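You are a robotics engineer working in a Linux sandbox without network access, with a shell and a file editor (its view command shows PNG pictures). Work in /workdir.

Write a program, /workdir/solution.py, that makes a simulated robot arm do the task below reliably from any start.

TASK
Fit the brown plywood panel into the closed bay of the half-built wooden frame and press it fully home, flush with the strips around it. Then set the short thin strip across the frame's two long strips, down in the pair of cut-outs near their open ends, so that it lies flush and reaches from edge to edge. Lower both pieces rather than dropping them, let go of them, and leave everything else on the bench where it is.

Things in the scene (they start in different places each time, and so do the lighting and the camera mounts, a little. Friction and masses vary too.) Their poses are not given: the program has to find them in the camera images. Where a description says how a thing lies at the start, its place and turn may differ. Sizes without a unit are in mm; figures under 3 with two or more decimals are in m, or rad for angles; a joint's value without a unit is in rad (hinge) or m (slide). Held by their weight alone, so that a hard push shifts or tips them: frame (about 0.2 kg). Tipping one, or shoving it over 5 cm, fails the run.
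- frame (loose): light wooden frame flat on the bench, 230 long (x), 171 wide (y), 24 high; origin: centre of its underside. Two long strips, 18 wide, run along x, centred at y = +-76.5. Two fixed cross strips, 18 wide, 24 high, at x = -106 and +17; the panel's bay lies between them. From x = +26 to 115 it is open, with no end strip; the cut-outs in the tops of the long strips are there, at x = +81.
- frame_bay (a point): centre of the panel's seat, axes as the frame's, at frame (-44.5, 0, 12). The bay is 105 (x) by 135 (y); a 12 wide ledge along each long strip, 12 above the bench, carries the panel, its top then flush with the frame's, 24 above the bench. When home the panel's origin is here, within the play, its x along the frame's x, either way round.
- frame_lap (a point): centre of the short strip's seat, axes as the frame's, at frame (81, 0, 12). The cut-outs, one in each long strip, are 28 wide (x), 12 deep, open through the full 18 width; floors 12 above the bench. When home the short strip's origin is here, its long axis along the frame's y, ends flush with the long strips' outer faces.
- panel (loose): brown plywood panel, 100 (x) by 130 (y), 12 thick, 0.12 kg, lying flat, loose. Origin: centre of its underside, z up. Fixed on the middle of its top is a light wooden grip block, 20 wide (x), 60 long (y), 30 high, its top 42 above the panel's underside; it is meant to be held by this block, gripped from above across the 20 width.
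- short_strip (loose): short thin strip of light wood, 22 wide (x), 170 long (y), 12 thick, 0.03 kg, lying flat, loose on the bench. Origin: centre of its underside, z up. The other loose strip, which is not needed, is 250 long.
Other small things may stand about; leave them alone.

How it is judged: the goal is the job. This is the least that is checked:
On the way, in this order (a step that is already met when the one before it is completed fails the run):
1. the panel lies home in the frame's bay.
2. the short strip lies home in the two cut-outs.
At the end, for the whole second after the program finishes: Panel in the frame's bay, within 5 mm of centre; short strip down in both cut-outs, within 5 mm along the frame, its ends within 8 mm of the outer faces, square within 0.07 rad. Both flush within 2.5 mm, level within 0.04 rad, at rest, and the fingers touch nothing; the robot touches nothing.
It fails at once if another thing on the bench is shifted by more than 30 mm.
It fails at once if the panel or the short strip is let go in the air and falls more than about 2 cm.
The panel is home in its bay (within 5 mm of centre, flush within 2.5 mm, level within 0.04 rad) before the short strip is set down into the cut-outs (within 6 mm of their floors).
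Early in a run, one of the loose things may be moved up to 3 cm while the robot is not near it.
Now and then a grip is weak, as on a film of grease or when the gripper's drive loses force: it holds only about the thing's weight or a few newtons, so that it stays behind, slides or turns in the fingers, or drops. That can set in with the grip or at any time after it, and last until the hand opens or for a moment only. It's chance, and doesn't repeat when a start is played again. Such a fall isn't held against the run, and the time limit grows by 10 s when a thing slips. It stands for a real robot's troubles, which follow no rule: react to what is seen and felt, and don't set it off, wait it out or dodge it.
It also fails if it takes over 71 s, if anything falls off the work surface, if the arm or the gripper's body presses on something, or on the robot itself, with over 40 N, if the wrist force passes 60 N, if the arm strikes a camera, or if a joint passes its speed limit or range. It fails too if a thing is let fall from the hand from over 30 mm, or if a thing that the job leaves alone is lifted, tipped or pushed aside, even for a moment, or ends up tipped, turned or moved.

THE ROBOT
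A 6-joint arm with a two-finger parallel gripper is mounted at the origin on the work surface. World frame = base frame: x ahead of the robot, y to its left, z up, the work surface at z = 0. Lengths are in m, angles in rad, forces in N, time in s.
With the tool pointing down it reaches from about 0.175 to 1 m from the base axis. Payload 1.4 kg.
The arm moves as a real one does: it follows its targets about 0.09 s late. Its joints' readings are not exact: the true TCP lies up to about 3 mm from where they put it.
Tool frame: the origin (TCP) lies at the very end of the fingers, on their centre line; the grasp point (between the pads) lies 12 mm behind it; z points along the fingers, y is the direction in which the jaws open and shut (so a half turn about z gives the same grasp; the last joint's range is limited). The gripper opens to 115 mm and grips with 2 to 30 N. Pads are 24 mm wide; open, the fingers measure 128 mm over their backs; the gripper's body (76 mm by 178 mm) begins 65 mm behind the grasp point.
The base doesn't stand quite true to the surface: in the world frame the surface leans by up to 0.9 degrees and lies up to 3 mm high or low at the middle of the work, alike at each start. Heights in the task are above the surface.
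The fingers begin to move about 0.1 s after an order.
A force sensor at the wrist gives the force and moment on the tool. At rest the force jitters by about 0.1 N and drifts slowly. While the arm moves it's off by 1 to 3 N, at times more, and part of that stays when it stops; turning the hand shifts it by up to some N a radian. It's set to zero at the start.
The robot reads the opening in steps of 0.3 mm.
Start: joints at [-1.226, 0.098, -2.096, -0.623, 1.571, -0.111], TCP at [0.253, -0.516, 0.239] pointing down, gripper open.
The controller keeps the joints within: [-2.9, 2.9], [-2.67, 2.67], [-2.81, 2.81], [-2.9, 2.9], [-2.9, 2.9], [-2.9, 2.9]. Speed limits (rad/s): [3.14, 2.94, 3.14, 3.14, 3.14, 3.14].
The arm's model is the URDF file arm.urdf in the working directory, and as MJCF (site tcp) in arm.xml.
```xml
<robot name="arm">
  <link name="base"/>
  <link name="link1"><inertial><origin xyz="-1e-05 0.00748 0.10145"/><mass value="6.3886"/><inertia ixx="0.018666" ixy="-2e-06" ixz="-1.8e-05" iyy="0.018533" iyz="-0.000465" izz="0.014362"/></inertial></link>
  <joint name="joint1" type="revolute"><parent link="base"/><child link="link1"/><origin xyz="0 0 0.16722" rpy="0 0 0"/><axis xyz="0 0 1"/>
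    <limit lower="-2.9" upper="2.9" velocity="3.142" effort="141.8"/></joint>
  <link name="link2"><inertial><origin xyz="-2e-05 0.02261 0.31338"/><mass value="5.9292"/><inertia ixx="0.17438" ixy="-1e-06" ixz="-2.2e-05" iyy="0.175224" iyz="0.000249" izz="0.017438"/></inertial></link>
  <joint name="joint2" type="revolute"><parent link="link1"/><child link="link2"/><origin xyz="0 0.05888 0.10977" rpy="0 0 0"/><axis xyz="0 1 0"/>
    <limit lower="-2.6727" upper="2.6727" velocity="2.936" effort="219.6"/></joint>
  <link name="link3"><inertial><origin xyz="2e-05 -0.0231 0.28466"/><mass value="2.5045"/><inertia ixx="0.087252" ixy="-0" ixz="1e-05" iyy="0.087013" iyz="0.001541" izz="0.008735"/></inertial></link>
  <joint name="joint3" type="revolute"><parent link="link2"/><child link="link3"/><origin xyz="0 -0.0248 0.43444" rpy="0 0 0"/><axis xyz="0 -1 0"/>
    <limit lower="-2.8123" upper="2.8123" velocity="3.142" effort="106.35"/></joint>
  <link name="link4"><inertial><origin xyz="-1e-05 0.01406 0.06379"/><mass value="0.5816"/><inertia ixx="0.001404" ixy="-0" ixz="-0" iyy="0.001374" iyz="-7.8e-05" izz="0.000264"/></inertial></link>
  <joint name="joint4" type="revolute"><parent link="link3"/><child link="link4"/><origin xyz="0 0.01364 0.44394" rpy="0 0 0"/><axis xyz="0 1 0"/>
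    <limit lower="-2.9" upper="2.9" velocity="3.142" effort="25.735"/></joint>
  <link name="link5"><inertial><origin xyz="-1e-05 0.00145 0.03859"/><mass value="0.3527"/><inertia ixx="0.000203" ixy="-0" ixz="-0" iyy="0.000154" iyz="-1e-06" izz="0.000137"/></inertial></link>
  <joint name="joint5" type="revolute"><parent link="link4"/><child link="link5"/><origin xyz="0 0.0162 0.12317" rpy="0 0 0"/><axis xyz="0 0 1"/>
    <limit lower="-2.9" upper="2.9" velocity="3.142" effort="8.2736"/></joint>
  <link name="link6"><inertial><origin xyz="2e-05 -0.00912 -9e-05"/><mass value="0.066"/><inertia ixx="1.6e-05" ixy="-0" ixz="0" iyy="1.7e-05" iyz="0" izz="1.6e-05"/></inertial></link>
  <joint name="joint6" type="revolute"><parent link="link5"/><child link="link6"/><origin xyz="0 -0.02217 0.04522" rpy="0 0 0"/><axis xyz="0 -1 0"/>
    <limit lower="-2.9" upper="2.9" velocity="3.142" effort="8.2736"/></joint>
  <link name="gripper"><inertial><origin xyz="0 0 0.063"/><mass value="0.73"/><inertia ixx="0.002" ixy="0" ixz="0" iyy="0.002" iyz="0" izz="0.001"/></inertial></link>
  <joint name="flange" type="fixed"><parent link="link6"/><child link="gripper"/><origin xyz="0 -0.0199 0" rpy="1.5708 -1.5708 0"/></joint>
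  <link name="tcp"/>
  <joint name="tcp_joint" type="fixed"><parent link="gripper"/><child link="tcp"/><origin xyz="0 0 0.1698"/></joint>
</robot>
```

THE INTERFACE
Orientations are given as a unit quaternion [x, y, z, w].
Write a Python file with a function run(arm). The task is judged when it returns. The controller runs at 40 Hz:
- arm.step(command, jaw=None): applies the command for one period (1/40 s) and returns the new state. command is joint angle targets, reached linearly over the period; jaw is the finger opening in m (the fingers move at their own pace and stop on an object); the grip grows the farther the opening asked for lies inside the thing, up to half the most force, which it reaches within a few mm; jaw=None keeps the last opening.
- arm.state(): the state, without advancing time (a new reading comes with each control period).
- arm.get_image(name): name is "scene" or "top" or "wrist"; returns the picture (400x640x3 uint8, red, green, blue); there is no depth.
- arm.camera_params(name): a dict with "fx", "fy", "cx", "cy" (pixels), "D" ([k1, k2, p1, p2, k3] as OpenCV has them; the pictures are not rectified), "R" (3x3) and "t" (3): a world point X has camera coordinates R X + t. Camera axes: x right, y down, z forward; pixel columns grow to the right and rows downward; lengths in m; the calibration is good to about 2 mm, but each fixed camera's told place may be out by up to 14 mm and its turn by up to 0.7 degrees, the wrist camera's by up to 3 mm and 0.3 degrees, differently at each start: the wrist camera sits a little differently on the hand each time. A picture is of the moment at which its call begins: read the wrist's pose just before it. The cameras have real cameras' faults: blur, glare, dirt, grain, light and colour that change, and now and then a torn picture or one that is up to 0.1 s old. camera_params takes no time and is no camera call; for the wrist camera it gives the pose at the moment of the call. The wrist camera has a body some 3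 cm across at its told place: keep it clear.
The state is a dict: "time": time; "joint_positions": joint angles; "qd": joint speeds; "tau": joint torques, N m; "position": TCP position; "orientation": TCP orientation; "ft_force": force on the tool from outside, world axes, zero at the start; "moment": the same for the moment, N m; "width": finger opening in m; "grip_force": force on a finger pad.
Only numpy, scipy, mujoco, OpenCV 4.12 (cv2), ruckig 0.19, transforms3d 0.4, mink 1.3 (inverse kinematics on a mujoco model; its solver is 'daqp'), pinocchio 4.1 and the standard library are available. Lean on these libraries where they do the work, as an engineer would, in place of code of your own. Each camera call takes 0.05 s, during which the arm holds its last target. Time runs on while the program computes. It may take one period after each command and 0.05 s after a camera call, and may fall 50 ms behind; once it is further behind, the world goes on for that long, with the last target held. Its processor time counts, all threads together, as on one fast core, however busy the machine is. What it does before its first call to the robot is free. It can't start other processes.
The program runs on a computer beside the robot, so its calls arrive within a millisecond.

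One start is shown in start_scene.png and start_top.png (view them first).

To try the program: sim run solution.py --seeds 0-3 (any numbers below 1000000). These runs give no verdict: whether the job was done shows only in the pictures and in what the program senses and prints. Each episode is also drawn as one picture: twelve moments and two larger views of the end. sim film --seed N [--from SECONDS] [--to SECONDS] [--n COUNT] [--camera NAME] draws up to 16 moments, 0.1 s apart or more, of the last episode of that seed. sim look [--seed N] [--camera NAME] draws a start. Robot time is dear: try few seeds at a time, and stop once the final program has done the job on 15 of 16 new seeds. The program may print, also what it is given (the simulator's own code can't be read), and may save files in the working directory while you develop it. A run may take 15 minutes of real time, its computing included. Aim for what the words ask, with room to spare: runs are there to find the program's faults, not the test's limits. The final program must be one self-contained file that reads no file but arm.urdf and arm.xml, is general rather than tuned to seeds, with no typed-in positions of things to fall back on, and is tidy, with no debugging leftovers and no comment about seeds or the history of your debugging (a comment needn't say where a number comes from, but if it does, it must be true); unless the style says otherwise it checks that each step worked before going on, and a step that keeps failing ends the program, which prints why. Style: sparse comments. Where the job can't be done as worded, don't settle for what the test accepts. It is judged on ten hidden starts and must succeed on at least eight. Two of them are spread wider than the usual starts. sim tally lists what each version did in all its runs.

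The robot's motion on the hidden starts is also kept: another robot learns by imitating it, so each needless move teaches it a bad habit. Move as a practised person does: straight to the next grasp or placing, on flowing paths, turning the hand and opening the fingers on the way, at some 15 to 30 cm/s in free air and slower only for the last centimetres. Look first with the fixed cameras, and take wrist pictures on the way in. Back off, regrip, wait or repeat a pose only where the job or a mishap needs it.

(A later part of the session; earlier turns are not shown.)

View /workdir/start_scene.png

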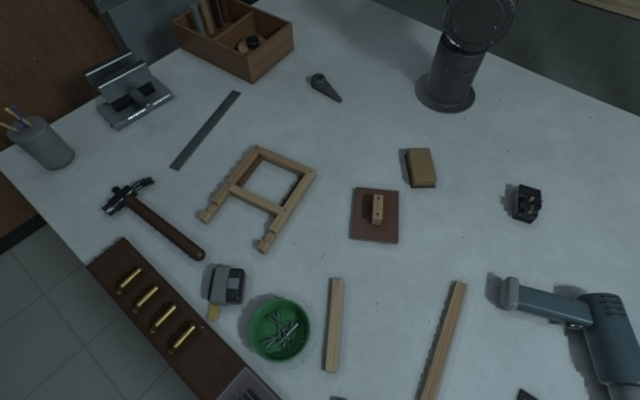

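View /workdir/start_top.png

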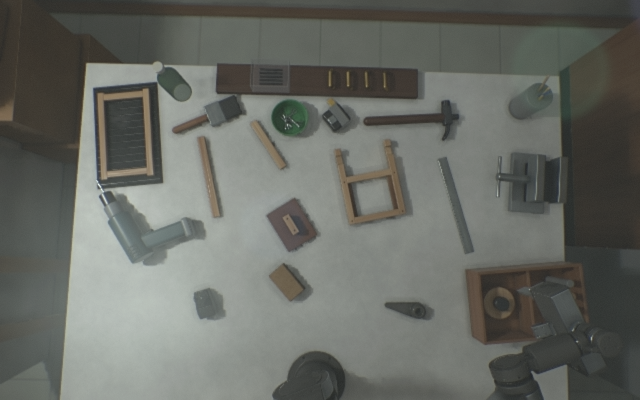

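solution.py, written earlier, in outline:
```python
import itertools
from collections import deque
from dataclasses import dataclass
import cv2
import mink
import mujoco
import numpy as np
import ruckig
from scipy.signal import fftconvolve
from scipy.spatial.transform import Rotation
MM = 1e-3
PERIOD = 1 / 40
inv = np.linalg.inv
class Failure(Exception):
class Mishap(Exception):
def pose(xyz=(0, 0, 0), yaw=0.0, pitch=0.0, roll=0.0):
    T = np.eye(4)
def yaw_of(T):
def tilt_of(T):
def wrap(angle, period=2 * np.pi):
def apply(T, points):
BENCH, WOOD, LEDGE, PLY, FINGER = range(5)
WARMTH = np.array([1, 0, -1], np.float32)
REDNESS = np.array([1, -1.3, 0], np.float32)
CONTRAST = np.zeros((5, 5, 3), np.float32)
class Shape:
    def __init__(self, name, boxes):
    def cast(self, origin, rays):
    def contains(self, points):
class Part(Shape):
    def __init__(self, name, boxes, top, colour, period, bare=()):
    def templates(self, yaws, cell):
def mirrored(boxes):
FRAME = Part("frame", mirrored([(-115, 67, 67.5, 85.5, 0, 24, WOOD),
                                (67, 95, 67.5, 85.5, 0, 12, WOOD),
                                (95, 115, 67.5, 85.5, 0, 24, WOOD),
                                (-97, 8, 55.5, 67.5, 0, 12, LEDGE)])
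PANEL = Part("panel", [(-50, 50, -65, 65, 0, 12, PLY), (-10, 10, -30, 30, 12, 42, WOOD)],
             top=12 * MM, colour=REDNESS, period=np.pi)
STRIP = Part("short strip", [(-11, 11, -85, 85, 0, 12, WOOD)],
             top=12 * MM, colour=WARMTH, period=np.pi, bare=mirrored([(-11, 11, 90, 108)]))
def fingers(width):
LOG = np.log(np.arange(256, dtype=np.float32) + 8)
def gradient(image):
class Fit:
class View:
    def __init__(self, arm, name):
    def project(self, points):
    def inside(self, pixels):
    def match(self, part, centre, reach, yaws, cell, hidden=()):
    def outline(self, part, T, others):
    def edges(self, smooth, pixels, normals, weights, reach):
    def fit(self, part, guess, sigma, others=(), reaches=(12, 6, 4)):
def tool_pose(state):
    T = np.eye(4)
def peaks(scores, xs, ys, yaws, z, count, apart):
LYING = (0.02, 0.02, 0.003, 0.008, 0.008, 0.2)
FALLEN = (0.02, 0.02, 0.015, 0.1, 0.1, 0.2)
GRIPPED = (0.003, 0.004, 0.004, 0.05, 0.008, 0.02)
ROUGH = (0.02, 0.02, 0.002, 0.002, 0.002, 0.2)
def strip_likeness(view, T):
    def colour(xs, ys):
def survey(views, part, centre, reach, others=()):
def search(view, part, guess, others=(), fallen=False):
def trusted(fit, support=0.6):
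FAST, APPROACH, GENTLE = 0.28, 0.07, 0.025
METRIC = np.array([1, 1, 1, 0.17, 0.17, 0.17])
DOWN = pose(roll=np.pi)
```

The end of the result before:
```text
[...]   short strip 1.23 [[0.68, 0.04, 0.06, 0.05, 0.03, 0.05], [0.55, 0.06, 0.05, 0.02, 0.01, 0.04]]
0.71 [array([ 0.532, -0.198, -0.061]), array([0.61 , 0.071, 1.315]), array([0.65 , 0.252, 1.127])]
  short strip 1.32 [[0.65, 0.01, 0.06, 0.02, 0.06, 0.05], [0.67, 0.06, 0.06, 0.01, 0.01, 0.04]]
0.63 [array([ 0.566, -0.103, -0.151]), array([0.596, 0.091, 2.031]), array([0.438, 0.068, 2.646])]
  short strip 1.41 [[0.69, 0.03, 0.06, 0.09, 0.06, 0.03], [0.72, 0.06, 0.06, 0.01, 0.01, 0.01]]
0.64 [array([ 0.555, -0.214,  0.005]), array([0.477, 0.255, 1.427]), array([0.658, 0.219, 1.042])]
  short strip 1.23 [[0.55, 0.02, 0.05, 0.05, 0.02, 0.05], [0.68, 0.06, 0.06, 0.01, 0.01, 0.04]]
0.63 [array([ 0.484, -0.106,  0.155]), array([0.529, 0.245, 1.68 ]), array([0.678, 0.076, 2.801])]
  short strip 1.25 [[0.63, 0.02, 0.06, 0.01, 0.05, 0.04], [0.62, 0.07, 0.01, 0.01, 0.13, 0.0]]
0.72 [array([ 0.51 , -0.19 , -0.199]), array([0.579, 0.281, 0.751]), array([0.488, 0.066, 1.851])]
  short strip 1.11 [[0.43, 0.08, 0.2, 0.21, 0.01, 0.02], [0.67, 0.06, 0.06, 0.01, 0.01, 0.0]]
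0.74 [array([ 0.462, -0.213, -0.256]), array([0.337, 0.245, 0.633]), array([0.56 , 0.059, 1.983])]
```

```bash
cd /workdir; cat > hook.py <<'E'


import pickle as _p, time as _t
_run=run
def run(arm):
    rec=dict(steps=[],shots=[],fits=[],ev=[])
    class A:
        def state(s): return arm.state()
        def camera_params(s,n): return arm.camera_params(n)
        def get_image(s,n):
            st,p=arm.state(),arm.camera_params(n); im=arm.get_image(n); rec['shots'].append((n,st,p,im)); return im
        def step(s,q,jaw=None):
            st=arm.step(q,jaw); rec['steps'].append((np.array(q),jaw,st)); return st
    f0=View.fit
    def fit(s,part,guess,sigma,others=(),*a):
        r=f0(s,part,guess,sigma,others,*a)
        if s.hand: rec['fits'].append((len(rec['shots'])-1,part.name,r.pose,r.support,r.count,[(o.name,T) for o,T in others],r.spread))
        return r
    View.fit=fit
    h0=Job.is_home
    def is_home(s,piece,T):
        e=inv(s.where[FRAME]@piece.seat)@T; r=h0(s,piece,T)
        print('  t=%.1f'%arm.state()['time'],piece.part.name,'err',np.round(e[:3,3]*1e3,1),'yaw %.3f tilt %.3f'%(wrap(yaw_of(e),np.pi),tilt_of(T)),r); return r
    Job.is_home=is_home
    e0=Hand.feel
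    def feel(s,*a,**k):
        g=s.goal[2]; r=e0(s,*a,**k); print('  t=%.1f feel'%s.state['time'],r,'z-goal %.1f'%((s.state['position'][2]-g)*1e3),'grip %.1f'%s.state['grip_force']); return r
    Hand.feel=feel
    try: _run(A())
    finally:
        View.fit=f0; Job.is_home=h0; Hand.feel=e0
        n='data/r_%d.pkl'%(_t.time_ns()//1000%10**10); _p.dump(rec,open(n,'wb')); print(n)
E
cat > dev.sh <<'E'
cat solution.py $2 hook.py > dev.py; sim run dev.py --seeds $1
E
cat > show.py <<'E'
import sys,pickle
from solution import *
np.set_printoptions(precision=3,suppress=True,linewidth=170)
class Fake:
    def __init__(s,st,p,im): s.a=(st,p,im)
    def state(s): return s.a[0]
    def camera_params(s,n): return s.a[1]
    def get_image(s,n): return s.a[2]
P={p.name:p for p in(FRAME,PANEL,STRIP)}
r=pickle.load(open(sys.argv[1],'rb')); ims=[]
for i,(n,st,p,im) in enumerate(r['shots']):
    if n!='wrist': continue
    v=View(Fake(st,p,im),n); o=im[:,:,::-1].copy(); sm=cv2.GaussianBlur(v.log,(0,0),1)
    for name in P:
        fs=[f for f in r['fits'] if f[0]==i and f[1]==name]
        if not fs: continue
        _,_,T,sup,cnt,oth,spr=max(fs,key=lambda f:f[3]*f[4])
        h=DOWN@inv(v.tool)@T
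        print('%.2f'%st['time'],name,T[:3,3]*1e3,'yaw %.3f'%yaw_of(T),T[:2,2],'sup %.2f %d'%(sup,cnt),'intool',h[:3,3]*1e3,'sd',None if spr is None else np.round(spr[:3]*1e3,1))
        l,px,nn,w=v.outline(P[name],T,[(P[a],b) for a,b in oth])
        if len(px):
          off,f=v.edges(sm,px,nn,w,4)
          for a,oo,ff in zip(px,off,f): cv2.circle(o,tuple((a*16).astype(int)),20,((0,255,0) if name=='frame' else (255,255,0)) if ff and abs(oo)<1.8 else (0,0,255),-1,cv2.LINE_AA,4)
    cv2.putText(o,'%.2f'%st['time'],(5,390),0,.7,(255,0,255),2); ims.append(o)
ims=ims[int(sys.argv[2]) if len(sys.argv)>2 else 0:][:12]
while len(ims)%3: ims.append(ims[0]*0)
cv2.imwrite('pics/show.png',np.vstack([np.hstack(ims[k:k+3]) for k in range(0,len(ims),3)]))
E
cat > trace.py_ <<'E'
import sys,pickle,numpy as np
np.set_printoptions(precision=1,suppress=True,linewidth=170)
r=pickle.load(open(sys.argv[1],'rb')); a,b,k=float(sys.argv[2]),float(sys.argv[3]),int(sys.argv[4]); prev=None
for i,(q,j,s) in enumerate(r['steps']):
    p=np.array(s['position'])
    if prev and a<=s['time']<=b and i%k==0: print('%.2f'%s['time'],p*1e3,'v %.0f'%(1e3*np.linalg.norm(p-prev[0])/(s['time']-prev[1])),np.array(s['ft_force']),'w %.1f g %.1f'%(s['width']*1e3,s['grip_force']))
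    prev=(p,s['time'])
E
bash dev.sh 0
```

```text
seed 0: ran (18.82 s, 2.85 s of it while the program computed)
  peaks (forces smoothed over 0.04 s; joint_speed as a share of its limit): {'wrist_N': 15.49, 'joint_speed': 0.48}
  printed:
      t=5.5 feel False z-goal -1.2 grip 0.0
      t=9.3 feel True z-goal 8.7 grip 15.1
      t=9.6 panel err [0.4 1.9 6.2] yaw 0.002 tilt 0.063 False
      t=10.8 panel err [-0.2  2.8  8.4] yaw 0.004 tilt 0.065 False
    the panel is not home
    panel: the wrist camera gives no steady view
    panel: the wrist camera gives no steady view
    panel: the wrist camera gives no steady view
    panel: the wrist camera gives no steady view
    stopped: the panel is not home after 5 tries
    data/r_673969131.pkl
seed 0 drawn, picture: /workdir/pics/film_16_0.png
1 run
```

```bash
cd /workdir; python show.py data/r_673969131.pkl | head -40; python trace.py_ data/r_673969131.pkl 0 11 3
```

View /workdir/pics/show.png

```text
3.73 panel [550.382 172.25    0.866] yaw 2.019 [0.001 0.011] sup 0.83 106 intool [  11.196    9.758 -117.672] sd [0.2 0.2 0.6]
4.65 panel [550.379 171.676   0.395] yaw 2.004 [0.003 0.006] sup 0.96 119 intool [  0.872  -0.951 -54.236] sd [0.1 0.1 0.3]
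7.50 frame [575.724 -85.073  -5.624] yaw -0.266 [ 0.005 -0.003] sup 0.74 95 intool [ -20.356  -51.307 -102.511] sd [0.3 0.4 0.8]
7.50 panel [535.455 -49.022  77.122] yaw 2.794 [0.005 0.023] sup 0.80 70 intool [ -0.407  -1.22  -19.677] sd [0.1 0.2 0.3]
8.35 frame [575.624 -82.836  -1.034] yaw -0.267 [ 0.017 -0.009] sup 1.00 82 intool [  1.908 -46.557 -49.331] sd [0.1 0.2 0.2]
8.35 panel [531.889 -71.775  29.697] yaw 2.873 [0.004 0.007] sup 0.81 59 intool [  0.911  -1.299 -18.831] sd [0.1 0.3 0.3]
9.57 frame [575.708 -82.82   -0.973] yaw -0.265 [ 0.017 -0.007] sup 1.00 74 intool [  0.925 -44.544 -30.919] sd [0.1 0.2 0.2]
9.57 panel [533.909 -69.582  17.967] yaw 2.879 [ 0.061 -0.016] sup 0.79 65 intool [  2.653  -0.772 -11.891] sd [0.1 0.3 0.3]
10.75 frame [575.135 -83.438  -0.994] yaw -0.266 [ 0.022 -0.009] sup 0.63 120 intool [   0.23   -45.51  -115.947] sd [0.1 0.2 0.4]
10.75 panel [533.216 -69.106  20.429] yaw 2.879 [ 0.047 -0.045] sup 0.89 102 intool [  2.978  -1.292 -94.529] sd [0.2 0.2 0.5]
11.88 panel [551.643 -74.292  19.234] yaw 2.877 [0.    0.016] sup 0.45 66 intool [  -3.611  -23.839 -120.785] sd [0.3 0.2 0.9]
12.14 panel [551.516 -74.143  20.043] yaw 2.880 [ 0.007 -0.003] sup 0.49 71 intool [  -3.273  -24.608 -118.846] sd [0.4 0.2 1.2]
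12.39 panel [549.635 -73.97   18.369] yaw 2.876 [0.005 0.022] sup 0.28 35 intool [  -3.565  -22.881 -120.495] sd [1.1 0.3 1.2]
12.66 panel [551.662 -74.422  18.759] yaw 2.877 [0.005 0.013] sup 0.48 69 intool [  -3.448  -24.942 -119.957] sd [0.2 0.2 1. ]
12.95 panel [538.505 -84.766   3.637] yaw 1.313 [ 0.273 -0.045] sup 0.39 39 intool [ -17.334  -15.832 -135.179] sd [1.3 0.2 1.5]
13.31 panel [551.785 -74.377  19.077] yaw 2.876 [-0.008  0.012] sup 0.41 61 intool [  -3.362  -25.061 -119.614] sd [1.4 0.2 4.5]
13.58 panel [552.213 -74.587  18.275] yaw 2.876 [0.005 0.008] sup 0.51 74 intool [  -3.476  -25.576 -120.384] sd [0.2 0.2 1. ]
13.88 panel [551.626 -74.531  18.291] yaw 2.877 [0.004 0.022] sup 0.34 42 intool [  -3.577  -24.994 -120.398] sd [0.3 0.3 1.2]
14.14 panel [511.286 -81.806  20.414] yaw 2.886 [0.012 0.023] sup 0.31 36 intool [ -21.073   12.133 -119.848] sd [ 4.6  6.8 13.2]
14.40 panel [556.595 -75.698  17.879] yaw 2.874 [ 0.161 -0.038] sup 0.30 42 intool [  -3.417  -30.109 -120.525] sd [0.8 0.2 1.6]
14.77 panel [550.235 -74.112  18.417] yaw 2.877 [0.005 0.021] sup 0.28 35 intool [  -3.531  -23.536 -120.357] sd [1.3 0.3 1.2]
15.04 panel [551.885 -74.496  18.626] yaw 2.876 [0.001 0.014] sup 0.44 64 intool [  -3.464  -25.212 -120.057] sd [0.3 0.2 1. ]
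15.32 panel [549.44  -73.922  18.37 ] yaw 2.876 [0.005 0.022] sup 0.28 35 intool [  -3.558  -22.724 -120.448] sd [1.1 0.3 1.2]
15.58 panel [552.524 -81.062   5.322] yaw 2.866 [0.033 0.039] sup 0.30 31 intool [ -10.045  -28.294 -133.005] sd [1.5 4.7 6.2]
15.84 panel [551.657 -74.402  18.483] yaw 2.876 [-0.012  0.014] sup 0.41 60 intool [  -3.435  -24.98  -120.211] sd [1.4 0.2 4.9]
16.20 panel [551.647 -74.376  18.584] yaw 2.876 [-0.013  0.012] sup 0.41 60 intool [  -3.409  -24.957 -120.112] sd [1.5 0.2 5. ]
16.46 panel [551.292 -74.229  20.706] yaw 2.877 [0.023 0.001] sup 0.37 60 intool [  -3.296  -24.455 -118.018] sd [0.7 0.2 2.1]
16.73 panel [537.083 -87.215   1.496] yaw 1.329 [0.286 0.006] sup 0.44 53 intool [ -20.136  -15.22  -137.272] sd [0.9 0.2 1.4]
16.98 panel [552.491 -74.766  17.83 ] yaw 2.876 [0.005 0.014] sup 0.29 37 intool [  -3.591  -25.915 -120.808] sd [0.4 0.3 1.2]
17.26 panel [549.485 -73.94   18.359] yaw 2.876 [0.005 0.021] sup 0.28 35 intool [  -3.564  -22.772 -120.459] sd [1.1 0.3 1.2]
0.70 [ 253.1 -516.2  238.1] v 0 [-0.1 -0.   0. ] w 115.2 g 0.0
0.78 [ 253.1 -516.2  238.1] v 2 [-0.3 -0.1  0.2] w 108.8 g 0.0
0.85 [ 253.7 -515.   237.7] v 28 [-0.1 -0.7  0.2] w 97.9 g 0.0
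0.93 [ 255.4 -511.4  236.8] v 70 [-0.3 -0.7 -0.4] w 86.2 g 0.0
1.00 [ 258.4 -504.2  235.3] v 123 [-0.2 -0.4 -0.4] w 74.2 g 0.0
1.07 [ 262.9 -493.3  233.4] v 177 [-0.5  0.2  0.2] w 62.5 g 0.0
1.15 [ 268.9 -479.   231. ] v 224 [ 0.1 -0.3  0. ] w 52.9 g 0.0
1.23 [ 276.1 -462.2  228.2] v 256 [-0.1 -0.1 -0. ] w 50.5 g 0.0
1.30 [ 283.9 -443.8  225.1] v 276 [-1.4 -0.3 -0.2] w 50.0 g 0.0
1.38 [ 292.1 -424.6  221.7] v 283 [-0.4  1.  -0.8] w 50.0 g 0.0
1.45 [ 300.3 -405.4  218.4] v 282 [-0.5 -0.9 -0.1] w 50.0 g 0.0
1.52 [ 308.5 -386.3  215.1] v 280 [-1.   0.6  0.3] w 50.0 g 0.0
1.60 [ 316.7 -367.3  211.8] v 279 [-0.5  0.8  0.3] w 50.0 g 0.0
1.68 [ 324.9 -348.3  208.4] v 279 [-0.8 -0.5 -0.1] w 50.0 g 0.0
1.75 [ 333.1 -329.3  205.1] v 279 [-0.7  0.6 -0.3] w 50.0 g 0.0
1.82 [ 341.2 -310.3  201.7] v 279 [-0.7  0.1  0.1] w 50.0 g 0.0
1.90 [ 349.4 -291.3  198.3] v 279 [-0.4 -0.3  0. ] w 50.0 g 0.0
1.98 [ 357.6 -272.3  195. ] v 279 [-0.9 -0.8 -0. ] w 50.0 g 0.0
2.05 [ 365.8 -253.3  191.7] v 279 [0.2 0.  0.2] w 50.0 g 0.0
2.12 [ 374.  -234.3  188.3] v 279 [-1.6  0.1  0.2] w 50.0 g 0.0
2.20 [ 382.2 -215.4  185.3] v 278 [-2.  -0.6  0.1] w 50.0 g 0.0
2.27 [ 390.5 -196.5  182.4] v 279 [-0.3  0.3  0.4] w 50.0 g 0.0
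2.35 [ 398.7 -177.5  179.2] v 279 [-1.  -0.1 -0.3] w 50.0 g 0.0
2.42 [ 406.9 -158.5  175.8] v 280 [-1.1 -0.1 -0.7] w 50.0 g 0.0
2.50 [ 415.1 -139.5  172.4] v 280 [-1.5 -0.5 -0.1] w 50.0 g 0.0
2.58 [ 422.7 -120.2  168.5] v 281 [-1.8 -0.5  0.2] w 50.0 g 0.0
2.65 [ 430.6 -101.1  164.8] v 279 [-1.  -0.4  0.1] w 50.0 g 0.0
2.73 [438.8 -82.1 161.5] v 279 [-0.8  0.2 -1.2] w 50.0 g 0.0
2.80 [447.1 -63.2 158.2] v 279 [-0.7 -0.5 -1. ] w 50.0 g 0.0
2.88 [455.3 -44.2 154.8] v 279 [-1.2 -1.1 -0. ] w 50.0 g 0.0
2.95 [463.4 -25.3 151.4] v 279 [-0.9 -0.5  0.4] w 50.0 g 0.0
3.02 [471.6  -6.3 148. ] v 279 [-1.7 -1.6  1.3] w 50.0 g 0.0
3.10 [479.8  12.7 144.6] v 279 [-0.9  0.3  0.4] w 50.0 g 0.0
3.17 [488.   31.7 141.2] v 279 [-1.8 -0.9 -0.7] w 50.0 g 0.0
3.25 [496.2  50.6 137.9] v 279 [-1.5 -1.1  0.3] w 50.0 g 0.0
3.33 [504.4  69.6 134.5] v 279 [-0.7 -1.9 -0.3] w 50.0 g 0.0
3.40 [512.6  88.6 131.1] v 279 [-2.1 -1.5  0.5] w 50.0 g 0.0
3.48 [520.8 107.4 127.8] v 275 [-1.6 -0.6 -0.5] w 50.0 g 0.0
3.55 [528.6 125.4 124.5] v 259 [-1.1 -1.5 -0.8] w 50.0 g 0.0
3.62 [535.8 141.7 121.6] v 229 [-2.  -1.  -1.1] w 50.0 g 0.0
3.70 [541.9 155.2 119.2] v 184 [-1.6 -1.   0.2] w 50.0 g 0.0
3.83 [548.2 168.  116.5] v 56 [-1.1 -1.   0. ] w 50.0 g 0.0
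3.90 [549.2 170.8 115.8] v 41 [-1.7 -1.4 -0.4] w 50.0 g 0.0
3.98 [550.4 173.3 115. ] v 37 [-1.9 -1.   0.1] w 50.0 g 0.0
4.05 [551.9 174.7 113.2] v 39 [-1.6 -0.9  0.4] w 50.0 g 0.0
4.12 [552.8 174.9 108.8] v 72 [-1.6 -1.6  0.5] w 50.0 g 0.0
4.20 [552.7 174.9 101.1] v 118 [-1.2 -1.4  0.9] w 50.0 g 0.0
4.28 [551.7 174.5  90.7] v 147 [-1.4 -1.2  0.6] w 50.0 g 0.0
4.35 [550.6 173.9  79.7] v 145 [-1.6 -1.5 -0.5] w 50.0 g 0.0
4.42 [549.8 173.2  69.7] v 128 [-2.2 -1.1 -0.3] w 50.0 g 0.0
4.50 [549.4 172.7  61.6] v 97 [-1.6 -1.  -0.5] w 50.0 g 0.0
4.58 [549.2 172.3  56.5] v 54 [-1.7 -1.  -0.6] w 50.0 g 0.0
4.65 [549.4 172.2  54.6] v 12 [-1.7 -1.  -0.4] w 50.0 g 0.0
4.78 [550.  172.3  55.3] v 9 [-1.9 -1.2  0.1] w 50.0 g 0.0
4.85 [550.3 172.3  55.8] v 6 [-1.7 -1.3 -0. ] w 50.0 g 0.0
4.92 [550.8 172.4  55.9] v 9 [-1.7 -1.1  0.3] w 50.0 g 0.0
5.00 [551.2 172.5  53.8] v 42 [-1.5 -1.3  0.5] w 50.0 g 0.0
5.08 [551.  172.3  48.7] v 79 [-1.6 -1.4 -0.3] w 50.0 g 0.0
5.15 [550.4 172.   42.1] v 91 [-2.6 -1.4 -0.6] w 50.0 g 0.0
5.22 [549.9 171.8  35.6] v 84 [-1.2 -1.6 -0. ] w 50.0 g 0.0
5.30 [549.8 171.7  29.9] v 72 [-1.4 -1.3 -0.3] w 50.0 g 0.0
5.38 [549.9 171.6  25. ] v 62 [-1.8 -0.9 -0. ] w 50.0 g 0.0
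5.45 [549.8 171.6  21.2] v 44 [-1.8 -1.2 -0. ] w 50.0 g 0.0
5.53 [549.7 171.5  19.3] v 15 [-1.8 -1.2 -0.1] w 50.0 g 0.0
5.60 [549.9 171.5  19.4] v 6 [-1.7 -1.2  0.1] w 50.0 g 0.0
5.67 [550.1 171.6  19.7] v 6 [-1.5 -1.1  0.1] w 48.9 g 0.0
5.75 [550.3 171.6  20.1] v 6 [-1.6 -1.2  0. ] w 40.2 g 0.0
5.83 [550.4 171.6  20.4] v 3 [-1.6 -1.1 -0. ] w 29.0 g 0.0
5.90 [550.5 171.7  20.5] v 4 [-1.6 -1.7  0.9] w 20.0 g 15.0
5.97 [550.5 171.7  20.5] v 0 [-1.8 -1.1  0.2] w 20.0 g 15.0
6.05 [550.5 171.7  20.6] v 3 [-1.7 -1.2 -1.7] w 20.0 g 15.0
6.12 [550.4 171.6  21.4] v 15 [-1.8 -1.  -2. ] w 20.0 g 15.0
6.20 [550.2 171.6  24.1] v 48 [-1.7 -1.1 -2. ] w 20.0 g 15.0
6.28 [549.9 171.5  29.9] v 93 [-2.2 -1.1 -2.3] w 20.0 g 15.0
6.35 [549.8 171.5  39.2] v 138 [-2.  -1.2 -1.7] w 20.0 g 15.0
6.42 [550.2 171.3  50.9] v 163 [-2.4 -1.  -2.4] w 20.0 g 15.0
6.50 [550.7 169.8  63.3] v 167 [-2.5 -0.8 -1.9] w 20.0 g 15.0
6.58 [550.9 166.   75.1] v 166 [-2.3 -0.8 -1.5] w 20.0 g 15.0
6.65 [550.7 158.7  85.3] v 171 [-1.  -0.6 -1.4] w 20.0 g 15.0
6.72 [550.2 147.4  93. ] v 190 [-1.2 -0.6 -0.5] w 20.0 g 15.0
6.80 [549.3 132.3  97.4] v 223 [-1.9 -1.1 -1.3] w 20.0 g 15.0
6.88 [547.5 114.   98.5] v 257 [-1.1 -1.2 -0.2] w 20.0 g 15.0
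6.95 [545.3  93.7  97.9] v 277 [-2.  -1.2 -1. ] w 20.0 g 15.0
7.03 [543.3  72.6  97.1] v 284 [-1.6 -1.9 -1.4] w 20.0 g 15.0
7.10 [541.6  51.5  96.7] v 283 [-1.4 -1.3 -0.9] w 20.0 g 15.0
7.17 [540.1  30.4  96.7] v 281 [-2.2 -1.2 -1.1] w 20.0 g 15.0
7.25 [538.6   9.5  96.7] v 277 [-2.1 -1.4 -2.3] w 20.0 g 15.0
7.33 [537.2 -10.5  96.8] v 262 [-0.8 -1.7 -1.5] w 20.0 g 15.0
7.40 [535.9 -28.7  96.8] v 232 [-1.8 -2.  -0.6] w 20.0 g 15.0
7.47 [534.8 -43.9  96.8] v 188 [-1.8 -2.1 -1.5] w 20.0 g 15.0
7.60 [533.3 -59.1  96.8] v 60 [-1.5 -2.2 -1.9] w 20.0 g 15.0
7.67 [532.9 -63.   96.8] v 54 [-2.  -2.1 -1.7] w 20.0 g 15.0
7.75 [533.  -66.6  96.7] v 43 [-1.9 -2.2 -1.2] w 20.0 g 15.0
7.83 [533.5 -68.6  94.9] v 42 [-1.3 -2.1 -1.2] w 20.0 g 15.0
7.90 [533.9 -69.4  90. ] v 79 [-1.4 -1.7 -0.6] w 20.0 g 15.0
7.97 [533.9 -69.9  82.3] v 115 [-1.7 -2.3 -1.3] w 20.0 g 15.0
8.05 [533.  -70.4  72.7] v 133 [-1.5 -1.8 -2. ] w 20.0 g 15.0
8.12 [531.8 -71.   63.1] v 123 [-1.9 -2.1 -1.5] w 20.0 g 15.0
8.20 [530.9 -71.6  55.4] v 94 [-1.9 -2.  -1.8] w 20.0 g 15.0
8.28 [530.5 -72.   50.4] v 54 [-1.4 -2.2 -2.1] w 20.0 g 15.0
8.35 [530.5 -72.3  48.5] v 12 [-1.8 -2.5 -1.6] w 20.0 g 15.0
8.47 [531.2 -72.6  49.4] v 12 [-1.6 -2.3 -1.3] w 20.0 g 15.0
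8.55 [531.6 -72.7  50.1] v 10 [-1.5 -2.3 -1.5] w 20.0 g 15.0
8.62 [532.2 -72.8  50.4] v 9 [-1.3 -2.6 -1.4] w 20.0 g 15.0
8.70 [532.4 -72.7  49.3] v 24 [-1.4 -2.5 -1.2] w 20.0 g 15.0
8.78 [532.  -72.5  46.7] v 38 [-0.7 -2.3 -1.6] w 20.0 g 15.0
8.85 [531.5 -72.2  43.9] v 38 [-1.7 -2.1 -1.9] w 20.0 g 15.0
8.93 [531.1 -72.   41.4] v 32 [-1.7 -2.3 -1.3] w 20.0 g 15.0
9.00 [530.9 -71.8  39.3] v 27 [-1.6 -2.5 -1.3] w 20.0 g 15.0
9.07 [531.  -71.7  37.5] v 23 [-1.6 -2.5 -1.4] w 20.0 g 15.0
9.15 [531.2 -71.7  35.8] v 23 [-1.3 -2.3 -1.4] w 20.0 g 15.0
9.22 [531.3 -71.8  34. ] v 24 [-1.6 -2.4 -1.7] w 20.0 g 15.0
9.30 [531.4 -71.8  32.2] v 25 [-1.4 -2.4 -1.5] w 20.0 g 15.0
9.38 [532.1 -71.9  31. ] v 18 [-7.  -1.3 16.5] w 20.0 g 15.1
9.45 [533.5 -72.2  30.9] v 13 [-5.7 -1.3 16.3] w 20.2 g 15.2
9.68 [532.  -71.8  29.6] v 7 [-1.4 -2.5  0.1] w 46.8 g 0.0
9.75 [531.5 -71.7  29.7] v 10 [-1.5 -2.5 -0.2] w 49.5 g 0.0
9.82 [531.2 -71.6  31.1] v 24 [-1.2 -2.3 -0.3] w 49.7 g 0.0
9.90 [531.1 -71.6  33.7] v 42 [-1.8 -2.  -0.5] w 50.0 g 0.0
9.97 [530.7 -71.5  38.5] v 77 [-2.1 -2.  -0.7] w 50.0 g 0.0
10.05 [530.5 -71.5  46.6] v 125 [-1.6 -1.6 -0.8] w 50.0 g 0.0
10.12 [530.8 -71.5  57.9] v 160 [-1.2 -1.8 -0.9] w 50.0 g 0.0
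10.20 [531.1 -71.6  70.7] v 174 [-1.6 -1.7 -0.5] w 50.0 g 0.0
10.28 [531.  -71.6  83.4] v 167 [-2.1 -2.6  0. ] w 50.0 g 0.0
10.35 [531.1 -71.6  95.4] v 154 [-1.5 -2.9 -0.3] w 50.0 g 0.0
10.43 [531.5 -71.7 105.6] v 126 [-1.2 -2.2  0.4] w 50.0 g 0.0
10.50 [532.  -71.8 112.9] v 80 [-1.3 -2.4  0.9] w 50.0 g 0.0
10.57 [532.1 -71.9 116.1] v 25 [-1.5 -2.4  0.6] w 50.0 g 0.0
10.65 [531.7 -71.8 116.1] v 13 [-1.3 -2.4  0.1] w 50.0 g 0.0
10.72 [531.3 -71.7 115.2] v 12 [-1.3 -2.4  0. ] w 50.0 g 0.0
10.85 [530.9 -71.6 114.2] v 5 [-1.5 -2.3 -0.1] w 50.0 g 0.0
10.93 [530.9 -71.6 114.1] v 0 [-1.4 -2.2  0. ] w 50.0 g 0.0
11.00 [531.  -71.6 114.1] v 1 [-1.3 -2.2 -0. ] w 50.0 g 0.0
```

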